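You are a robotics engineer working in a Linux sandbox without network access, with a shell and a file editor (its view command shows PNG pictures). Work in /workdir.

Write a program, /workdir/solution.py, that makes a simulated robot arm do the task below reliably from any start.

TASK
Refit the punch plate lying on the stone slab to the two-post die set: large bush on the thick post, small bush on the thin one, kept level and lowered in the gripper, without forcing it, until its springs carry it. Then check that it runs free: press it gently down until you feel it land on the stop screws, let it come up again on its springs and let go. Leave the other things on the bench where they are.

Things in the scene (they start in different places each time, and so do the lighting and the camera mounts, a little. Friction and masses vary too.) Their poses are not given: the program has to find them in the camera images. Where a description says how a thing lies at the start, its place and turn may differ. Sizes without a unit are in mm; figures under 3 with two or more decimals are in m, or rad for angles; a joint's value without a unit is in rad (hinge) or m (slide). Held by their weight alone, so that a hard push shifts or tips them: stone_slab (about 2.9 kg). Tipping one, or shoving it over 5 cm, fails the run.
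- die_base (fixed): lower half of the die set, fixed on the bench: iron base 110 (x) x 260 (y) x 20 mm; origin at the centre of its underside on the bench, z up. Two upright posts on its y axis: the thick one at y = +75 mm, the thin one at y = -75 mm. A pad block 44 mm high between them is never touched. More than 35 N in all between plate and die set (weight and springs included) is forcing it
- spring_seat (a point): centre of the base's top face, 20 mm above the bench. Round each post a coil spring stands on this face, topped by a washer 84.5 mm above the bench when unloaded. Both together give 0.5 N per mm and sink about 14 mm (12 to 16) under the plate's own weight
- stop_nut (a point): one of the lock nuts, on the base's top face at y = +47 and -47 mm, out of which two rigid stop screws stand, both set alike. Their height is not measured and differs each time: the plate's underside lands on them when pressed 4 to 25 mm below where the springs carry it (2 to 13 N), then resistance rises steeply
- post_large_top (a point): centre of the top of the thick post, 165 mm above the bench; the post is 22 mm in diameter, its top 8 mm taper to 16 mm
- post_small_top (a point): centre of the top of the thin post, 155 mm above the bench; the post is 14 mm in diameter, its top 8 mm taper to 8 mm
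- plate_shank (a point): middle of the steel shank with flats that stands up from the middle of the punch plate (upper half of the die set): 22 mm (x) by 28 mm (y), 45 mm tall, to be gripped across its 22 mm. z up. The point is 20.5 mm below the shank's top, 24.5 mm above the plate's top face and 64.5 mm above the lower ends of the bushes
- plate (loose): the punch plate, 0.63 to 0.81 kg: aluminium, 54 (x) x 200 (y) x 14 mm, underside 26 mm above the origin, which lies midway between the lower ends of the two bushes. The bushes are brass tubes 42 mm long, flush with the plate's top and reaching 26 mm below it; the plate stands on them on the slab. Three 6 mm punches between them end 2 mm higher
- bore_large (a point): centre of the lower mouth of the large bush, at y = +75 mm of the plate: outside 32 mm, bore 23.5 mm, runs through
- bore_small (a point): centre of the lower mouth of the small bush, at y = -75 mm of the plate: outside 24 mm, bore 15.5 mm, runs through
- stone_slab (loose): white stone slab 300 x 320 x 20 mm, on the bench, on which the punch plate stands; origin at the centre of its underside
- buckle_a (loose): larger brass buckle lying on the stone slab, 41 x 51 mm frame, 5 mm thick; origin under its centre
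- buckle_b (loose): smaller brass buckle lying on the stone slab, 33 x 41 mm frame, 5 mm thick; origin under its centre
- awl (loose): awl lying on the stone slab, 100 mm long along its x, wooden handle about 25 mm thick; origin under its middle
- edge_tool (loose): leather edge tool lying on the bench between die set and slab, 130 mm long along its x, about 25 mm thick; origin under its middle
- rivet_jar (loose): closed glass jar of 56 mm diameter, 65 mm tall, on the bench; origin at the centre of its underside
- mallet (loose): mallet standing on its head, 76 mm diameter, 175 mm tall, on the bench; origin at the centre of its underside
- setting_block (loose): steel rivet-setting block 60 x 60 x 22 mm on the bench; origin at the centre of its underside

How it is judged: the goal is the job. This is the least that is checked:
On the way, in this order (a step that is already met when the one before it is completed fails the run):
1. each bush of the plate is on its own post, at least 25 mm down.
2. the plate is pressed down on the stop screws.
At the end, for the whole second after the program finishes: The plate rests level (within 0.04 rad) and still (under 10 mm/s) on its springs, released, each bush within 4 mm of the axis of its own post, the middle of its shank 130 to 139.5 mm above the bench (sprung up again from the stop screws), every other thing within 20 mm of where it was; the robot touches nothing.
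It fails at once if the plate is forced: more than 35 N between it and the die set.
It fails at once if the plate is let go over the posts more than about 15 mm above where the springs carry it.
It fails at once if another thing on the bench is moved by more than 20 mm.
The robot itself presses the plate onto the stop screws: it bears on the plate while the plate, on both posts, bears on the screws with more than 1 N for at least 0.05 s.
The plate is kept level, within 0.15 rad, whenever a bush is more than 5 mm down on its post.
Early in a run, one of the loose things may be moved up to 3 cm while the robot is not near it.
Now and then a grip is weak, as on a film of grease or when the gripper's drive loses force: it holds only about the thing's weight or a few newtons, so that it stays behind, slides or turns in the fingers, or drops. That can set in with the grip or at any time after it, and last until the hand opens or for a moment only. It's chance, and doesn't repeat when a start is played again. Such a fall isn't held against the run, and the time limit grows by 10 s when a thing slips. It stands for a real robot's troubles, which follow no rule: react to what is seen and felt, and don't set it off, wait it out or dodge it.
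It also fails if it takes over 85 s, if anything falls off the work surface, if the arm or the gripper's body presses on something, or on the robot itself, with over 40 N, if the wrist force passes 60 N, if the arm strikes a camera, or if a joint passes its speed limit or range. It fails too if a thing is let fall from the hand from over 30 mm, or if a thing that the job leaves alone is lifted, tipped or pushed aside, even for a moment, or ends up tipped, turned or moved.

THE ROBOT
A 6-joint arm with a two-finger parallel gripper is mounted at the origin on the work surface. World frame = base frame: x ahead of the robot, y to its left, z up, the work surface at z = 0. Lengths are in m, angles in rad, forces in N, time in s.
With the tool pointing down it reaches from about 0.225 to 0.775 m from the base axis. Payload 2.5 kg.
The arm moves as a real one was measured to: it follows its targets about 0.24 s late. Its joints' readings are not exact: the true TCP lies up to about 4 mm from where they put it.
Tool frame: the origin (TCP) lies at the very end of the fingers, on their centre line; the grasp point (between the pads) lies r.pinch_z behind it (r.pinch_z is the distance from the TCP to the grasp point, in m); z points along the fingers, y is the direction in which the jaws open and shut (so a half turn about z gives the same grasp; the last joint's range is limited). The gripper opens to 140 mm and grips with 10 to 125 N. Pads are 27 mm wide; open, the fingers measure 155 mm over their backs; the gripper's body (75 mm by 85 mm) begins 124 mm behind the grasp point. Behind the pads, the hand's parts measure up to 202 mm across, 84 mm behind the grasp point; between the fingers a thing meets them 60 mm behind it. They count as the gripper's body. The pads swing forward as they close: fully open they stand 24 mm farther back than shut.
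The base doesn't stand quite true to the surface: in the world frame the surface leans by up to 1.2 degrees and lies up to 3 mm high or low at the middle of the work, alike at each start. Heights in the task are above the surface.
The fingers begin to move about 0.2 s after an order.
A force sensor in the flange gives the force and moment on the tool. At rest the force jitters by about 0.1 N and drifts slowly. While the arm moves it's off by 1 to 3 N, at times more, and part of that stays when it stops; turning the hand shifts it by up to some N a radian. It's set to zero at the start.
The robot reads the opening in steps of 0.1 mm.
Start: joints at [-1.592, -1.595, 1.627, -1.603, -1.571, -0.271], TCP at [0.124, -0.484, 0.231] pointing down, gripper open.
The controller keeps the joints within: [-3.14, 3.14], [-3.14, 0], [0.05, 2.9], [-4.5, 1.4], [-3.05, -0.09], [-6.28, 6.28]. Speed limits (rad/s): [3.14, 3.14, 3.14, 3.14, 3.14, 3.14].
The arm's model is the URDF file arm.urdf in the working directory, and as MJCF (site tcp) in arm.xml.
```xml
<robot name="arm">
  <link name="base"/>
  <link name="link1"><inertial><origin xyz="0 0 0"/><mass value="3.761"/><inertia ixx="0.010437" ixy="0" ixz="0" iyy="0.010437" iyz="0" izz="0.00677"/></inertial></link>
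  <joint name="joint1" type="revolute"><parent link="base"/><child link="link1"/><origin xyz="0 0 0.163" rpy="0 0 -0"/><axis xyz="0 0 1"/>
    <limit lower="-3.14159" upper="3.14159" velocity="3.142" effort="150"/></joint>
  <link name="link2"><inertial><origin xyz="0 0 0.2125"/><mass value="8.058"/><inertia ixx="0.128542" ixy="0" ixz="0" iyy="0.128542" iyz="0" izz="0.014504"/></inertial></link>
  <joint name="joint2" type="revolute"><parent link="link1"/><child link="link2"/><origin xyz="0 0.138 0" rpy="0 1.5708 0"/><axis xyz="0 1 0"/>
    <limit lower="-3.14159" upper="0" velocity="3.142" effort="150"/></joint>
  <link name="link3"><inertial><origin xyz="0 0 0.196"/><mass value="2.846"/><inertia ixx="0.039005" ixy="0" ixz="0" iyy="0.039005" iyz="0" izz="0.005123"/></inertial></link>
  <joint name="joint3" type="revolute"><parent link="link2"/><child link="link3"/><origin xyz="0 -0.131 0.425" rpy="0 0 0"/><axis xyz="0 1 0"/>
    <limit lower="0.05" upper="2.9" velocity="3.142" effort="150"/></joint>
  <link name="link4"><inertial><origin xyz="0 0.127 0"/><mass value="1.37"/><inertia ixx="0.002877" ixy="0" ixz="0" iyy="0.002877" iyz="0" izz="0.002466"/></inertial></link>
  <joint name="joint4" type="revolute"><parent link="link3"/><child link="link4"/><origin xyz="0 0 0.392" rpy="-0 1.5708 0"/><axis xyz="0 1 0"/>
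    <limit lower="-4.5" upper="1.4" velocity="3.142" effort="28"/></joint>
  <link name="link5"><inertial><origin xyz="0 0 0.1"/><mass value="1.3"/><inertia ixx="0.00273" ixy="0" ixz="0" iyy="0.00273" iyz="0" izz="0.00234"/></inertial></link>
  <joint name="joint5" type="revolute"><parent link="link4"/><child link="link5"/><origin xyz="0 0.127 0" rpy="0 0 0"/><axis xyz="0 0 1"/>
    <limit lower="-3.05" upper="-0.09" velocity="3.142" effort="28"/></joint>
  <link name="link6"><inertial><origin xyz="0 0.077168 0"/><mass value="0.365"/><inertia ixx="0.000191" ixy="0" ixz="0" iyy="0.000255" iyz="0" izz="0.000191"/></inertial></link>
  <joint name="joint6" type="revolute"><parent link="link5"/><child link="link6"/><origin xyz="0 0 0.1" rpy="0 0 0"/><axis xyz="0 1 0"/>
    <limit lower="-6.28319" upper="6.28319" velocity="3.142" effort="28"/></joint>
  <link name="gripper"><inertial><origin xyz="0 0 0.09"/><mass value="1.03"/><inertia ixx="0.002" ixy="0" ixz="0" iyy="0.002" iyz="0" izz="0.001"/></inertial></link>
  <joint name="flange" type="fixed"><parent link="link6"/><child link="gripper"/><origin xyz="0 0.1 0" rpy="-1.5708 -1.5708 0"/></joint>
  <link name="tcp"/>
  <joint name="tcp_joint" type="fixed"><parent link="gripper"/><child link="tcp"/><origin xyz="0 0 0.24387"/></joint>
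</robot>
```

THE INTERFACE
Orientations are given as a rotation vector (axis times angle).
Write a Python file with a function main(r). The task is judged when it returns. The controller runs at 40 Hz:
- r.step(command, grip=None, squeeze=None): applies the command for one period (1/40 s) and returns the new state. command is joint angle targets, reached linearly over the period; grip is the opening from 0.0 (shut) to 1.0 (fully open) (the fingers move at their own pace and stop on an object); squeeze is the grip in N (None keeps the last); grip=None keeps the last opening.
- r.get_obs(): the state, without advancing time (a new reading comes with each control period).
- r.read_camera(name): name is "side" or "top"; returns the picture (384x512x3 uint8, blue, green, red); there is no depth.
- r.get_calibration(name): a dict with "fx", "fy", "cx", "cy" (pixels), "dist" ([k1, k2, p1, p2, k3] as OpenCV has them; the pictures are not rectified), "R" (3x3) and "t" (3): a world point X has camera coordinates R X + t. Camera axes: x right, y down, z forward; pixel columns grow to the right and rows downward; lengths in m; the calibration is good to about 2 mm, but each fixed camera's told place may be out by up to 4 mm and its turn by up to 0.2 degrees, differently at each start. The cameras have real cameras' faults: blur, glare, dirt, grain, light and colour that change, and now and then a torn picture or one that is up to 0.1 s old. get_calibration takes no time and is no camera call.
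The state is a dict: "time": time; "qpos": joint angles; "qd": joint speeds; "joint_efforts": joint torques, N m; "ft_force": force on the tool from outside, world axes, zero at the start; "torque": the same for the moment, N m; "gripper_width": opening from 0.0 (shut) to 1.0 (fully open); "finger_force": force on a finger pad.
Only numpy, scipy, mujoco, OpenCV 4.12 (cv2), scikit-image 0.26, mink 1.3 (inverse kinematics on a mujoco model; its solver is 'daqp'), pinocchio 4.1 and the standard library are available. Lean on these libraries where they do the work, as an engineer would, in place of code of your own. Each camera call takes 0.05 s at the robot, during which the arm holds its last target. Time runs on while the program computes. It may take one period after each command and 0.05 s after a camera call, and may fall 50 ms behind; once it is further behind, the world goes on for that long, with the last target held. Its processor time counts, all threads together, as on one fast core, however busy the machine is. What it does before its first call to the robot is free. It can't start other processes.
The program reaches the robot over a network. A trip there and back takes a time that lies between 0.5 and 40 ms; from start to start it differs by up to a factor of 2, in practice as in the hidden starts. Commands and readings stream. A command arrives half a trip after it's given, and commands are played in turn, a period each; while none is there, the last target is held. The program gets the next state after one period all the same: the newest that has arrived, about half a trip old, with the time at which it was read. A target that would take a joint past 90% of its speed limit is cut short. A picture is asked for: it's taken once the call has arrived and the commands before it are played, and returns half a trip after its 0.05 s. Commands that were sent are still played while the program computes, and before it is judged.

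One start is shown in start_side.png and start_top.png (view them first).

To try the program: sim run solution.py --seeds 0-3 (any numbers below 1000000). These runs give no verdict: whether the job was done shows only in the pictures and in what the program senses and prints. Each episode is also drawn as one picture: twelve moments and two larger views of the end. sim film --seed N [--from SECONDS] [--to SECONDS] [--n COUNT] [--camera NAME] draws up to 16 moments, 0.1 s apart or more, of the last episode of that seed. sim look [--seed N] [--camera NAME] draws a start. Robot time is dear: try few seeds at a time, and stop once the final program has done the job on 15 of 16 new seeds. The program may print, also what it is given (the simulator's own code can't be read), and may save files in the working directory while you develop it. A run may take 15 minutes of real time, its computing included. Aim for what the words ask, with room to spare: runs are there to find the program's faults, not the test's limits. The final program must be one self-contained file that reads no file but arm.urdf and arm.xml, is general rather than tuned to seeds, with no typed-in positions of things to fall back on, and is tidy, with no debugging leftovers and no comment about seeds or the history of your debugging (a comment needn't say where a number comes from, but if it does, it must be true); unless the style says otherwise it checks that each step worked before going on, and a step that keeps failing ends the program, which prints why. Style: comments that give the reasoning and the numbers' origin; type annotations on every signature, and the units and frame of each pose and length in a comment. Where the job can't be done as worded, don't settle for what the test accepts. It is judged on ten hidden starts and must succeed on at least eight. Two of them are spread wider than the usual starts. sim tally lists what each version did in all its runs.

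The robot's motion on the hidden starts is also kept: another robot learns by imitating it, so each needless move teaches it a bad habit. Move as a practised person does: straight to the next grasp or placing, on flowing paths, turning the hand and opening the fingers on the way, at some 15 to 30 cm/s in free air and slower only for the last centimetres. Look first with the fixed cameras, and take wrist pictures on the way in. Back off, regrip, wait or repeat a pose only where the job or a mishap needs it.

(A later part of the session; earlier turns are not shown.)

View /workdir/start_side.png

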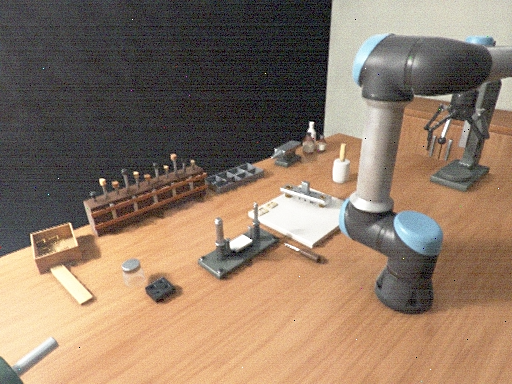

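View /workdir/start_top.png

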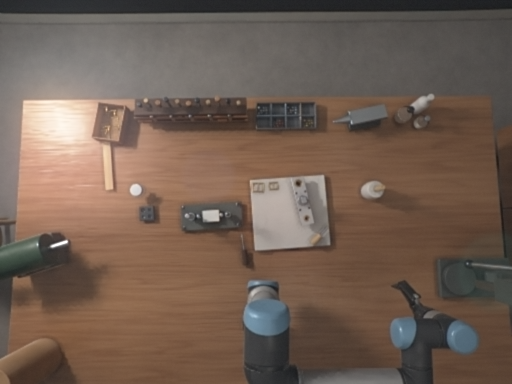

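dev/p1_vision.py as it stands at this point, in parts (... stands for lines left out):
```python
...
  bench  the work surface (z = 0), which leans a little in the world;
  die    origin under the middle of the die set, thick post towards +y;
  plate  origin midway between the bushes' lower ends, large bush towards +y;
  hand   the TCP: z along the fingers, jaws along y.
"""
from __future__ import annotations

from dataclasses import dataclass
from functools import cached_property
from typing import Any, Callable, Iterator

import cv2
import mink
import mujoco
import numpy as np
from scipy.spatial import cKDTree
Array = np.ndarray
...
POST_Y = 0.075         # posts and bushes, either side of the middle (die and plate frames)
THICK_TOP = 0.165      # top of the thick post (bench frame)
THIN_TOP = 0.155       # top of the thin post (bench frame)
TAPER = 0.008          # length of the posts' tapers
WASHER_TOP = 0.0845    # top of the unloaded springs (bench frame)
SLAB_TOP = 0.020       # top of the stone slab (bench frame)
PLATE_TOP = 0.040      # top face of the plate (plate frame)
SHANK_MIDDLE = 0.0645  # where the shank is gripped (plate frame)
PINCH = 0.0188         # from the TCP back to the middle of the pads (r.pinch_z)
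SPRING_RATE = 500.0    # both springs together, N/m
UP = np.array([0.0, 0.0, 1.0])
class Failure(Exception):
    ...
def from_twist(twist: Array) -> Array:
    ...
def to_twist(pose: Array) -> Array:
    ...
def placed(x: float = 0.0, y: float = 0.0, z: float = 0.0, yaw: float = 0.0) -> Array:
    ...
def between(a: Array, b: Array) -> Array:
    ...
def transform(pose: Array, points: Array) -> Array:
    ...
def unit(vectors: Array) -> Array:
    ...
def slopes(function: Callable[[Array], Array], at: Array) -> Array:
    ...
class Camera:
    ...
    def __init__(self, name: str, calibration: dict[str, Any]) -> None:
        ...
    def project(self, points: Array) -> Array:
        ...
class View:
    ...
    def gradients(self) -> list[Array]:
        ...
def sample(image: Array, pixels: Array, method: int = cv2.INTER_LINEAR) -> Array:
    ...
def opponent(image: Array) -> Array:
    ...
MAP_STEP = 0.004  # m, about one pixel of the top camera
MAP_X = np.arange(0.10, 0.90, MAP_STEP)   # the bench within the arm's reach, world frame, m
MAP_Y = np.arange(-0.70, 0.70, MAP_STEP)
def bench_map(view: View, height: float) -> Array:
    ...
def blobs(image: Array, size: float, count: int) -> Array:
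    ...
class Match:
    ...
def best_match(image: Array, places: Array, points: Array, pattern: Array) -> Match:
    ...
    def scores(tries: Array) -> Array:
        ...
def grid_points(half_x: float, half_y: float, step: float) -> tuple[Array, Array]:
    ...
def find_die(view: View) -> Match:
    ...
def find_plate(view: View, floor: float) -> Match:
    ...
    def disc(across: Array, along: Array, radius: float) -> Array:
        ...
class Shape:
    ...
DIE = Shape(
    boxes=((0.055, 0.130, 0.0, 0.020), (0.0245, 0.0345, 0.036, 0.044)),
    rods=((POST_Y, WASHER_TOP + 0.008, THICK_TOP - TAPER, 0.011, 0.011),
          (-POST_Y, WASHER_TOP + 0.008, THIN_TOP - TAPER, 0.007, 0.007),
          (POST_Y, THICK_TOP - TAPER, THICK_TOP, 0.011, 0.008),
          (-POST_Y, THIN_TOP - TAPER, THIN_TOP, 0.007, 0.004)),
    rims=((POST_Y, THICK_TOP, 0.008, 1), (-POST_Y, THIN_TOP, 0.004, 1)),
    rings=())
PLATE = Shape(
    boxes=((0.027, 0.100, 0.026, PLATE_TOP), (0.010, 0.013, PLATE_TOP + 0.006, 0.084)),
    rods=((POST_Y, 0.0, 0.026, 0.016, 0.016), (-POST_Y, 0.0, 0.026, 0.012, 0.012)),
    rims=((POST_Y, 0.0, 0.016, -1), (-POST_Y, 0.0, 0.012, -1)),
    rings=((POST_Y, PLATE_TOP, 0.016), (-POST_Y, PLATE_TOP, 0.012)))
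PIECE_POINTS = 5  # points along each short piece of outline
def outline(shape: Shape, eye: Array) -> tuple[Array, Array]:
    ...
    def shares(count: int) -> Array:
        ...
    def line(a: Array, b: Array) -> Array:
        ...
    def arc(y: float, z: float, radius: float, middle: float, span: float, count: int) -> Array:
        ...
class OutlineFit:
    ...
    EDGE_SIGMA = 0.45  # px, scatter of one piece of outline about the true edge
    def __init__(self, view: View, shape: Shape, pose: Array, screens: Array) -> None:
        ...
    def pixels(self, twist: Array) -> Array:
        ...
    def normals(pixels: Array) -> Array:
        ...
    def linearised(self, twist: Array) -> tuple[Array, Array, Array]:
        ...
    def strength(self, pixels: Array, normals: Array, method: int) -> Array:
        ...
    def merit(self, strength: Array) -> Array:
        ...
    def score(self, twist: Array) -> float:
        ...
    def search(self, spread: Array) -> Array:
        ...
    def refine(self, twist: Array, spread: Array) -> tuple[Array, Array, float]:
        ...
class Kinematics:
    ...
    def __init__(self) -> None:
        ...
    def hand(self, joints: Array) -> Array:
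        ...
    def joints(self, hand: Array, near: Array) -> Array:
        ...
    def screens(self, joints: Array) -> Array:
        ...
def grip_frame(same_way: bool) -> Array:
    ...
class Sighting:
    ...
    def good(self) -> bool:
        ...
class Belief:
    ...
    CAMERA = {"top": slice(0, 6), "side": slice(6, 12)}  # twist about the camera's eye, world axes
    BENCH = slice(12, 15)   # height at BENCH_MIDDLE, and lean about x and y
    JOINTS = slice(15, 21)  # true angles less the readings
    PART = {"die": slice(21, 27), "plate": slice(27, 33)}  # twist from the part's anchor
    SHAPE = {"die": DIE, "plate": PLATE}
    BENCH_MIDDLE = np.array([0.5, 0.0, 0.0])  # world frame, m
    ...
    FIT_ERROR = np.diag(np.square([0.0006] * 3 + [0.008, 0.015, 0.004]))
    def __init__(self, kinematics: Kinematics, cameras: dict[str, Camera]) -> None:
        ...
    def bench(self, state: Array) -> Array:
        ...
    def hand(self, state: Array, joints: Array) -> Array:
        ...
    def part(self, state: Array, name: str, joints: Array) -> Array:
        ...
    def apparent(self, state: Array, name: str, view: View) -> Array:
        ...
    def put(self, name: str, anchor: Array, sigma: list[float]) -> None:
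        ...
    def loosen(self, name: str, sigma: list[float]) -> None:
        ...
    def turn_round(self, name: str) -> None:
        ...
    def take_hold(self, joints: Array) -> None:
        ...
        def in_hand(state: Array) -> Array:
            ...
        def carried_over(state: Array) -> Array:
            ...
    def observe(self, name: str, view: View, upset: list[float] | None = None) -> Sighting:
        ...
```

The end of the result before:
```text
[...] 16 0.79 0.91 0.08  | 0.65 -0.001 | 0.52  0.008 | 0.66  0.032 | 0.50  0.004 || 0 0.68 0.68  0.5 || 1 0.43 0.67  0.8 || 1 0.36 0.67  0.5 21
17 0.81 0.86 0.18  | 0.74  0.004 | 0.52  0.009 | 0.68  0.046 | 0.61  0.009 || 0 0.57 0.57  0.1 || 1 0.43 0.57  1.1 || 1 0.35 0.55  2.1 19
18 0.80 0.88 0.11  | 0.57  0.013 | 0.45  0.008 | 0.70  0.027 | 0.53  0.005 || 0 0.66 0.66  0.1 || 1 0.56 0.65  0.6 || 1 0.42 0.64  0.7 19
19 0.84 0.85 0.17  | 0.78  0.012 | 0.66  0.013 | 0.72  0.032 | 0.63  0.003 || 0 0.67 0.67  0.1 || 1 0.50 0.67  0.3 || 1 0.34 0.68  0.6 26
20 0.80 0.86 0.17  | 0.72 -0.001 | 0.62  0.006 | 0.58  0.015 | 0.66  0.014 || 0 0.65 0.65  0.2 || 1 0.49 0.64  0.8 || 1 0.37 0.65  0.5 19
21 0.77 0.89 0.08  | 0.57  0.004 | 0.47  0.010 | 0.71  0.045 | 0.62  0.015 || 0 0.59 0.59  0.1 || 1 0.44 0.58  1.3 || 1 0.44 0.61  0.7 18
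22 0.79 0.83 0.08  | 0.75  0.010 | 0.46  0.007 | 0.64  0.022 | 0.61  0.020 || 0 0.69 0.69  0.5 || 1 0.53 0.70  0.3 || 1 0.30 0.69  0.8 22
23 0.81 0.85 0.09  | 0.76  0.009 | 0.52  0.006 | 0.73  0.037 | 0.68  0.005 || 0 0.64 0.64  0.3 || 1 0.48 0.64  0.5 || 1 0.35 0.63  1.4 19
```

```bash
cd /workdir; cat > dev/p2_job.py <<'E'


# ------------------------------------------------------------------- motion

PERIOD = 1 / 40      # s
CRUISE = 0.28        # m/s in free air
ACCELERATION = 0.6   # m/s^2
TURN_RADIUS = 0.17   # m of path that count as much as one radian of turning
FLANGE = 0.24387     # from the TCP back to the force sensor, m (arm.urdf)


def rounded(corners: list[Array], cuts: list[tuple[float, float]]) -> Array:
    """Points (n, 3) along a polyline whose inner corners are cut by parabolas.

    A cut says how far (m) before and after its corner the bend reaches at most.
    """
    share = np.linspace(0, 1, 40)[:, None]
    points = [corners[0][None]]
    for i, (corner, (before, after)) in enumerate(zip(corners[1:], cuts), 1):
        back, on = corners[i - 1] - corner, corners[i + 1] - corner
        first = corner + unit(back) * min(before, np.linalg.norm(back) * (1.0 if i == 1 else 0.5))
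        last = corner + unit(on) * min(after, np.linalg.norm(on) * (1.0 if i == len(cuts) else 0.5))
        points.append(points[-1][-1] + share * (first - points[-1][-1]))
        points.append((1 - share) ** 2 * first + 2 * share * (1 - share) * corner + share ** 2 * last)
    points.append(points[-1][-1] + share * (corners[-1] - points[-1][-1]))
    points = np.vstack(points)
    along = np.concatenate([[0], np.cumsum(np.linalg.norm(np.diff(points, axis=0), axis=1) + 1e-9)])
    return np.column_stack([np.interp(np.linspace(0, along[-1], 200), along, c) for c in points.T])


def flight(start: Array, goal: Array, points: Array, yaw: float, turning: tuple[float, float],
           speeds: tuple[float, float, float]) -> Iterator[Array]:
    """Hand poses (world frame), one per period, along the points from start to goal.

    The hand turns by yaw about the vertical, and by the small rest that then remains, between
    the two shares of the way in turning.  speeds: at the start, at most and at the end, m/s.
    """
    rest = to_twist(between(placed(yaw=yaw) @ start, goal))[3:]
    share = np.clip((np.linspace(0, 1, len(points)) - turning[0]) / (turning[1] - turning[0]), 0, 1)
    share = share * share * (3 - 2 * share)
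    steps = np.hypot(np.linalg.norm(np.diff(points, axis=0), axis=1),
                     np.diff(share) * TURN_RADIUS * (abs(yaw) + np.linalg.norm(rest)))
    along = np.concatenate([[0], np.cumsum(steps + 1e-9)])
    first, top, last = speeds
    speed = np.sqrt(np.minimum(first ** 2 + 2 * ACCELERATION * along,
                               last ** 2 + 2 * ACCELERATION * (along[-1] - along))).clip(1e-6, top)
    times = np.concatenate([[0], np.cumsum(2 * np.diff(along) / (speed[1:] + speed[:-1]))])
    for time in np.linspace(0, times[-1], int(times[-1] / PERIOD) + 2)[1:]:
        done = np.interp(time, times, share)
        pose = placed(yaw=done * yaw) @ start @ from_twist(np.concatenate([np.zeros(3), done * rest]))
        pose[:3, 3] = [np.interp(time, times, c) for c in points.T]
        yield pose


def heading(start: Array, goal: Array) -> float:
    """The turn about the vertical from one pose to another, -pi to pi."""
    turn = goal[:3, :3] @ start[:3, :3].T
    return float(np.arctan2(turn[1, 0] - turn[0, 1], turn[0, 0] + turn[1, 1]))


def raised(pose: Array, height: float) -> Array:
    """The pose moved up by a height (m) in the frame in which it is given."""
    return placed(z=height) @ pose


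class Arm:
    """The robot: targets out, readings in.  Its poses are in the world frame, as the joint readings give it."""

    def __init__(self, robot: Any, kinematics: Kinematics) -> None:
        self.robot, self.kinematics = robot, kinematics
        self.state = robot.get_obs()
        self.cameras = {name: Camera(name, robot.get_calibration(name)) for name in ("top", "side")}
        self.target_joints = np.array(self.joints)
        self.target = kinematics.hand(self.joints)
        self.wrenches: deque[Array] = deque(maxlen=40)  # force and moment at the flange, world axes
        self.opening, self.squeeze = 1.0, None

    @property
    def joints(self) -> Array:
        return np.asarray(self.state["qpos"])

    @property
    def hand(self) -> Array:
        return self.kinematics.hand(self.joints)

    @property
    def width(self) -> float:
        """The gap between the pads, m."""
        return self.state["gripper_width"] * FULL_OPENING

    def wrench(self, count: int) -> Array:
        """The mean of the last readings of force (N) and moment (N m)."""
        return np.mean(list(self.wrenches)[-count:], axis=0)

    def step(self, target: Array | None = None) -> None:
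        """Run one period towards a pose of the hand, or towards the last one."""
        if target is not None:
            self.target, self.target_joints = target, self.kinematics.joints(target, self.target_joints)
        self.state = self.robot.step(self.target_joints, grip=self.opening, squeeze=self.squeeze)
        self.wrenches.append(np.concatenate([self.state["ft_force"], self.state["torque"]]))

    def settle(self, speed: float) -> None:
        """Let the lagging arm catch up until no joint turns faster than speed (rad/s)."""
        for _ in range(40):
            self.step()
            if max(abs(self.state["qd"])) < speed and max(abs(self.target_joints - self.joints)) < 0.02:
                return

    def look(self, name: str, count: int) -> View:
        """The mean of some pictures, which evens out grain, flicker and a torn picture."""
        image = np.mean([self.robot.read_camera(name) for _ in range(count)], axis=0, dtype=np.float32)
        self.state = self.robot.get_obs()
        return View(self.cameras[name], image, self.joints)

    def plan(self, goal: Array, corners: list[Array], cuts: list[tuple[float, float]],
             speeds: tuple[float, float, float], turning: tuple[float, float] = (0.0, 1.0)) -> Iterator[Array]:
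        """A flight from the last target by way of the corners (points) to the goal pose."""
        start = self.target
        yaw = heading(start, goal)
        swing = np.arctan2(goal[1, 3], goal[0, 3]) - np.arctan2(start[1, 3], start[0, 3])
        if abs(self.target_joints[5] + swing - yaw) > 5.9:  # The last joint would come near its limit.
            yaw -= np.sign(yaw) * 2 * np.pi
        return flight(start, goal, rounded([start[:3, 3], *corners, goal[:3, 3]], cuts), yaw, turning, speeds)

    def follow(self, poses: Iterator[Array]) -> None:
        for pose in poses:
            self.step(pose)


# ---------------------------------------------------------------------- job

FULL_OPENING = 0.140   # m
OPENING = 0.052        # m: 15 mm clear on either side of the shank
SQUEEZE = 100.0        # N; the steel shank can take it, and the plate then stays level in the pads
TRAVEL_HEIGHT = 0.205  # m, of the lowest point that travels: 30 mm over the mallet, the tallest thing
HOVER = THICK_TOP + 0.010  # m, plate's height (die frame) for the last look
REST = WASHER_TOP - 0.014  # m, plate's height (die frame) where the springs carry it
NUDGED = [0.013, 0.013, 0.0, 0.0, 0.0, 0.08]  # standard deviations of a shove on the slab
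SLIPPED = [0.0, 0.003, 0.007, 0.10, 0.0, 0.0]  # and of a slip between the pads


class Mishap(Exception):
    """The plate is not in the hand as it should be; the job can be taken up again."""


def dead_band(values: Array, width: float) -> Array:
    """The vector, shortened by width."""
    return unit(values) * max(0.0, float(np.linalg.norm(values)) - width)


class Job:
    """The steps of the task."""

    def __init__(self, robot: Any, kinematics: Kinematics) -> None:
        self.kinematics = kinematics
        self.arm = Arm(robot, kinematics)
        self.belief = Belief(kinematics, self.arm.cameras)
        self.weight = 7.1        # of the plate, N; the middle of its range until it is weighed
        self.tare = np.zeros(6)  # the wrench with the plate hanging free above the posts

    def say(self, text: str) -> None:
        print(f"{self.arm.state['time']:5.1f} s  {text}")

    def pose(self, name: str) -> Array:
        """A part's believed pose in the world frame."""
        return self.belief.part(self.belief.state, name, self.arm.joints)

    def plate_on_die(self) -> Array:
        """The plate's believed pose in the die frame."""
        return between(self.pose("die"), self.pose("plate"))

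    def target_for(self, hand: Array) -> Array:
        """The target that brings the hand to a true pose, allowing for the joint readings' errors."""
        joints = self.kinematics.joints(hand, self.arm.target_joints)
        return self.kinematics.hand(joints - self.belief.state[Belief.JOINTS])

    def target_over_posts(self, height: float) -> Array:
        """The target that lines up the held plate with the posts at a height (die frame, m)."""
        in_hand = between(self.belief.hand(self.belief.state, self.arm.joints), self.pose("plate"))
        return self.target_for(self.pose("die") @ placed(z=height) @ np.linalg.inv(in_hand))

    def grip_target(self) -> Array:
        """The target for gripping the shank; of the two ways round, the one with less turning."""
        hands = [self.pose("plate") @ np.linalg.inv(grip_frame(way)) for way in (True, False)]
        return self.target_for(min(hands, key=lambda hand: abs(heading(self.arm.target, hand))))

    def survey(self) -> None:
        """Find the die set and the plate before anything moves."""
        for _ in range(5):
            top, side = self.arm.look("top", 3), self.arm.look("side", 2)
            die, plate = find_die(top), find_plate(top, SLAB_TOP)
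            self.say(f"DBG match {die.score:.2f} {plate.score:.2f} {plate.margin:.2f} {die.place} {plate.place}")
            if min(die.score, plate.score) < 0.55:
                continue
            self.belief = Belief(self.kinematics, self.arm.cameras)
            self.belief.put("die", placed(*die.place[:2], 0.0, die.place[2]), [0.005, 0.005, 1e-4, 1e-4, 1e-4, 0.02])
            self.belief.put("plate", placed(*plate.place[:2], SLAB_TOP, plate.place[2]),
                            [0.005, 0.005, 3e-4, 1e-3, 1e-3, 0.02])
            self.belief.vote["plate"] = 0.2 * plate.margin
            seen = [self.belief.observe(name, view).good for view in (top, side) for name in ("die", "plate")]
            if seen[0] or seen[2]:
                return
        raise Failure("the die set and the plate cannot both be made out in the pictures")

    def pick_up(self) -> None:
        """Fly to the shank, look again on the way in, and grip it."""
        arm = self.arm
        arm.opening = OPENING / FULL_OPENING
        above = raised(self.grip_target(), 0.060)  # The finger tips are 20 mm over the shank.
        corner = np.append(above[:2, 3], max(arm.target[2, 3], above[2, 3]))
        arm.follow(arm.plan(above, [corner], [(0.20, 0.12)], (0.0, CRUISE, 0.10), turning=(0.0, 0.8)))
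        # The arm is still catching up with its target while these pictures are taken.
        for camera in ("side", "top"):
            sighting = self.belief.observe("plate", arm.look(camera, 1), NUDGED)
            if sighting.good:
                break
        goal = self.grip_target()
        arm.follow(arm.plan(goal, [raised(goal, 0.050)[:3, 3]], [(0.03, 0.02)], (0.08, 0.12, 0.0), (0.0, 0.5)))
        self.close()

    def close(self) -> None:
        """Close the fingers on the shank and check that it is between them."""
        arm = self.arm
        arm.opening, arm.squeeze = 0.0, SQUEEZE
        widths = deque([FULL_OPENING] * 3, maxlen=3)
        while abs(arm.hand[2, 3] - arm.target[2, 3]) > 0.006:
            arm.opening = OPENING / FULL_OPENING
            arm.step()
        arm.opening = 0.0
        for i in range(60):
            arm.step()
            widths.append(arm.width)
            if i == 5:
                self.empty = arm.wrench(5)
            if arm.width < OPENING - 0.01 and max(widths) - min(widths) < 0.0003:
                break
        self.say(f"DBG closed {arm.width:.4f} {arm.state['finger_force']:.0f} {(arm.wrench(2) - self.empty).round(2)}")
        if not 0.017 < arm.width < 0.024:
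            raise Mishap(f"the fingers closed to {arm.width * 1000:.0f} mm, not on the shank's flats")
        self.belief.take_hold(arm.joints)

    def carry(self) -> None:
        """Lift the plate, swing it over the posts and bring it down to just above them."""
        arm = self.arm
        goal = self.target_over_posts(HOVER)
        height = goal[2, 3] + TRAVEL_HEIGHT - HOVER
        corners = [np.append(arm.target[:2, 3], height), np.append(goal[:2, 3], height)]
        start, loads = arm.hand[2, 3], []
        for pose in arm.plan(goal, corners, [(0.15, 0.09), (0.09, 0.025)], (0.0, CRUISE, 0.0), (0.2, 0.92)):
            arm.step(pose)
            if arm.hand[2, 3] > start + 0.010:
                loads.append(self.empty[2] - arm.wrench(1)[2])
            if arm.width < 0.015 or (len(loads) >= 6 and np.mean(loads[-6:]) < 2.5):
                raise Mishap("the plate's weight is no longer in the hand")
        self.weight = float(np.clip(np.median(loads[:30]), 6.2, 7.9))
        self.say(f"DBG weight {np.median(loads[:30]):.2f}")

    def line_up(self) -> None:
        """Look at plate and posts in one side view, and move the plate over them."""
        arm = self.arm
        arm.settle(0.01)
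        for _ in range(4):
            view = arm.look("side", 2)
            self.belief.observe("die", view)
            if self.belief.observe("plate", view, SLIPPED).good:
                break
        self.say(f"DBG plate on die {(to_twist(self.plate_on_die()) * 1000).round(1)} {self.belief.vote}")
        # The arm sags under the plate, so the target moves by what the hand itself has to move.
        goal = self.target_over_posts(THICK_TOP + 0.004) @ between(arm.hand, arm.target)
        for _ in range(3):
            arm.step()
        self.tare = arm.wrench(4)
        arm.follow(arm.plan(goal, [], [], (0.0, 0.04, 0.012)))

    def contact(self, count: int) -> tuple[Array, Array]:
        """The die set's force (N) on the plate, and its moment (N m) about the bushes' middle; die axes."""
        wrench = self.arm.wrench(count) - self.tare
        lever = transform(self.pose("plate"), 0.021 * UP) - transform(self.arm.hand, -FLANGE * UP)
        axes = self.pose("die")[:3, :3]
        return wrench[:3] @ axes, (wrench[3:] - np.cross(lever, wrench[:3])) @ axes

    def yield_and_move(self, speed: float) -> None:
        """One period along the posts at speed (m/s, up is positive), giving way to what pushes the plate aside."""
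        force, moment = self.contact(2)
        height = self.plate_on_die()[2, 3]
        rate = np.zeros(6)
        rate[:2] = 0.0006 * dead_band(force[:2], 1.0)
        rate[2] = speed
        if height < THIN_TOP:
            rate[5] = 0.05 * dead_band(moment[2:], 0.06)[0]
        if height < THIN_TOP - 2 * TAPER:
            rate[3:5] = 0.04 * dead_band(moment[:2], 0.2)
        pivot = self.pose("die")
        pivot[:3, 3] = transform(self.pose("plate"), 0.021 * UP)
        self.arm.step(pivot @ from_twist(rate * PERIOD) @ between(pivot, self.arm.target))
        TRACE.append((self.arm.state["time"], speed, to_twist(self.plate_on_die()), force, moment, self.arm.width, self.arm.state["finger_force"]))
        if self.arm.width < 0.015:
            raise Mishap("the plate has slipped out of the fingers")

    def thread(self) -> bool:
        """Lower both bushes over the tapers; False if one comes to stand on the top of its post."""
        stalled = 0
        while self.plate_on_die()[2, 3] > THIN_TOP - TAPER - 0.003:
            force, _ = self.contact(2)
            push = force[2] + 0.4 * np.linalg.norm(force[:2])
            self.yield_and_move(-0.014 * np.clip(1 - (push - 1) / 5, -0.3, 1))
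            stalled = stalled + 1 if push > 4.5 else 0
            if stalled > 30:
                return False
        return True

    def lower(self) -> None:
        """Slide the plate down the posts until the springs carry its weight."""
        speed = 0.014
        while True:
            force, _ = self.contact(4)
            if force[2] > self.weight:
                break
            ahead = self.plate_on_die()[2, 3] - 0.24 * speed - REST
            wanted = min(0.06, 0.010 + 2.0 * max(ahead, 0.0), 0.010 + 0.06 * max(0.0, 1 - force[2] / 5))
            speed = min(wanted, speed + 0.15 * PERIOD)
            self.yield_and_move(-speed)
        self.say(f"DBG carried at {(to_twist(self.plate_on_die()) * 1000).round(1)}")

    def press(self) -> None:
        """Press the plate down until the force rises far more steeply than the springs make it."""
        start = self.plate_on_die()[2, 3]
        surplus: list[float] = []
        while True:
            depth, force = start - self.plate_on_die()[2, 3], self.contact(1)[0][2]
            surplus.append(force - SPRING_RATE * depth)
            usual = np.median(surplus[-20:-3]) if len(surplus) > 3 else self.weight
            if np.mean(surplus[-2:]) > usual + 2.0:
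                break
            if depth > 0.04:
                raise Failure("no stop screws")
            self.yield_and_move(-np.interp(force, [7, 20], [0.008, 0.004]))
        for _ in range(10):
            self.yield_and_move(np.clip(0.001 * (self.contact(1)[0][2] - usual - SPRING_RATE * depth - 4), -0.002, 0.006))
        self.say(f"DBG landed {depth * 1000:.1f} {self.contact(3)[0][2] - usual - SPRING_RATE * depth:.1f}")

    def let_up(self) -> None:
        """Rise with the plate until the springs alone carry it."""
        speed = 0.0
        for _ in range(200):
            to_go = (self.contact(4)[0][2] - self.weight) / SPRING_RATE
            lead = self.arm.target[2, 3] - self.arm.hand[2, 3]
            if to_go - lead < 0.001 and speed > 0:
                break
            speed = min(speed + 0.15 * PERIOD, 0.03, 0.004 + 3 * max(0.0, to_go - lead))
            self.yield_and_move(speed)
        for _ in range(4):
            self.yield_and_move(0.0)

    def let_go(self) -> None:
        arm = self.arm
        arm.opening = OPENING / FULL_OPENING
        for _ in range(40):
            self.yield_and_move(0.0)
            if arm.width > 0.030:
                break
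        self.say(f"DBG released {(to_twist(self.plate_on_die()) * 1000).round(1)}")
        self.belief.held = False
        self.belief.put("plate", between(self.belief.bench(self.belief.state), self.pose("die")) @ placed(z=REST),
                        [0.001, 0.001, 0.006, 0.01, 0.01, 0.005])
        arm.follow(arm.plan(raised(arm.target, 0.08), [], [], (0.0, 0.2, 0.0)))
        self.belief.observe("plate", arm.look("side", 2))
        self.say(f"DBG final {(to_twist(self.plate_on_die()) * 1000).round(1)}")

    def run(self) -> None:
        self.survey()
        self.pick_up()
        self.carry()
        self.line_up()
        if not self.thread():
            raise Failure("blocked")
        self.lower()
        self.press()
        self.let_up()
        self.let_go()


TRACE = []


def main(r: Any) -> None:
    job = Job(r, Kinematics())
    try:
        job.run()
    except (Failure, Mishap) as failure:
        job.say(f"stopped: {failure}")
E
sed -i 's/^from dataclasses/from collections import deque\nfrom dataclasses/' dev/p1_vision.py
cat dev/p1_vision.py dev/p2_job.py > solution.py
cat > dev/rec.py <<'E'
import sys,pickle,traceback,os,numpy as np
sys.path.insert(0,'/workdir'); sys.dont_write_bytecode=True
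import solution as S
np.set_printoptions(precision=3,suppress=True,linewidth=200)
class Rec:
    def __init__(s,r): s.r=r; s.log=[]; s.pinch_z=r.pinch_z
    def get_obs(s): o=s.r.get_obs(); s.log.append(('obs',o)); return o
    def get_calibration(s,n): o=s.r.get_calibration(n); s.log.append(('cal',o,n)); return o
    def read_camera(s,n): o=s.r.read_camera(n); s.log.append(('pic',o,n)); return o
    def step(s,c,grip=None,squeeze=None): o=s.r.step(c,grip=grip,squeeze=squeeze); s.log.append(('step',o,np.array(c),grip)); return o
OBS=[]
_o=S.Belief.observe
def obs(self,name,view,upset=None):
    self.dbg=[]; s=_o(self,name,view,upset); d=self.dbg
    OBS.append((name,view.camera.name,view.image,d[1] if d else None))
    print('        see',name,view.camera.name,'%.2f'%s.quality,'MOVED' if s.moved else '',' '.join('%.3f'%x if np.isscalar(x) else (str((x*1e3).round(0)) if s.moved else '') for x in d[2:])); return s
S.Belief.observe=obs
if os.path.exists('/workdir/dev/inject.py'): exec(open('/workdir/dev/inject.py').read())
def main(r):
    R=Rec(r)
    try: S.main(R)
    except Exception: print(traceback.format_exc())
    finally:
        key=int(abs(R.log[1][1]['t'][0])*1e7) if R.log[1][0]=='cal' else 0
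        pickle.dump(dict(log=R.log,trace=getattr(S,'TRACE',[]),obs=OBS),open(f'/workdir/dev/runs/{key}.pkl','wb')); print('key',key)
E
cat > dev/tr.py <<'E'
import pickle,sys,numpy as np
np.set_printoptions(precision=1,suppress=True,linewidth=200,floatmode='fixed')
d=pickle.load(open(f'dev/runs/{sys.argv[1]}.pkl','rb'))
a,b=(float(sys.argv[3]),float(sys.argv[4])) if len(sys.argv)>3 else (0,99)
for t,v,p,f,m,w,ff in d['trace'][::int(sys.argv[2])]:
    if a<=t<=b: print('%5.2f %5.1f'%(t,v*1e3),' '.join('%6.1f'%x for x in p*1e3),'|',' '.join('%5.1f'%x for x in f),'|',' '.join('%5.2f'%x for x in m),'| %.1f %.0f'%(w*1e3,ff))
E
mkdir -p dev/runs; time sim run dev/rec.py --seeds 0-1
```

```text
seed 0: ran (18.08 s, 0.11 s of it while the program computed)
  peaks (forces smoothed over 0.04 s; joint_speed as a share of its limit): {'wrist_N': 18.15, 'joint_speed': 0.3}
  printed:
      0.3 s  DBG match 0.78 0.92 0.11 [ 0.507  0.314 -0.291] [ 0.514 -0.173  0.192]
            see die top 0.59  1.000 0.588 0.700 0.233 0.002
            see plate top 0.58  1.000 0.583 0.507 0.755 0.011
            see die side 0.73  1.000 0.733 0.790 4.823 0.045
            see plate side 0.68  1.000 0.680 0.625 2.180 0.008
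            see plate side 0.67  1.000 0.666 0.629 0.463 0.665 0.630  0.009
      4.0 s  DBG closed 0.0195 98 [-0.2   1.12  6.62  0.37  0.   -0.  ]
      6.8 s  DBG weight 7.55
            see die side 0.71  1.000 0.706 0.779 0.774 0.042
            see plate side 0.63  0.855 0.626 0.640 9.572 0.611 0.640  0.032
      7.4 s  DBG plate on die [  4.3   4.1 176.3   0.7   0.5  -1.5] {'die': 0.08917996999550515, 'plate': 0.08038601825256134}
     11.9 s  DBG carried at [-0.7 -0.4 70.4  0.6 -0.3  0.6]
     14.7 s  DBG landed 16.3 9.0
     15.9 s  DBG released [-1.3 -1.  69.6  3.6 -3.2  0.6]
            see plate side 0.59  1.000 0.586 0.553 0.397 0.040
     16.8 s  DBG final [-0.3 -0.8 69.8 -0.8 -1.9  0.7]
    key 143624
seed 1: ran (16.39 s, 0.1 s of it while the program computed)
  peaks (forces smoothed over 0.04 s; joint_speed as a share of its limit): {'wrist_N': 17.46, 'joint_speed': 0.35}
  printed:
      0.3 s  DBG match 0.79 0.95 0.14 [ 0.453 -0.227  0.269] [ 0.457  0.181 -0.161]
            see die top 0.69  1.000 0.690 0.709 0.895 0.005
            see plate top 0.55  1.000 0.551 0.496 0.101 0.006
            see die side 0.54  0.919 0.544 0.683 3.651 0.055
            see plate side 0.74  1.000 0.737 0.674 1.191 0.025
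            see plate side 0.72  1.000 0.722 0.667 0.688 0.712 0.667  0.026
      4.8 s  DBG closed 0.0194 99 [-0.75  0.23  8.21 -0.02  0.25 -0.  ]
      7.3 s  DBG weight 7.98
            see die side 0.54  0.907 0.542 0.659 1.134 0.041
            see plate side 0.67  0.703 0.669 0.609 0.417 0.660 0.609  0.011
      7.9 s  DBG plate on die [ -0.2   1.2 174.6   0.6  -1.5   0.1] {'die': 0.10183003213653974, 'plate': 0.0954694121525216}
     12.3 s  DBG carried at [ 0.4 -0.6 68.  -2.  -2.6 -0.5]
     13.5 s  DBG landed 6.6 12.1
     14.2 s  DBG released [ 0.2 -0.2 66.5 -3.3 -3.4 -0.5]
            see plate side 0.49  1.000 0.495 0.519 0.765 0.011
     15.1 s  DBG final [ 0.3  0.2 69.1 -3.1 -1.1  2.7]
    key 353405
seed 0 drawn, picture: /workdir/pics/film_29_0.png
seed 1 drawn, picture: /workdir/pics/film_29_1.png
2 run

real	0m32.365s
user	0m0.033s
sys	0m0.008s
```

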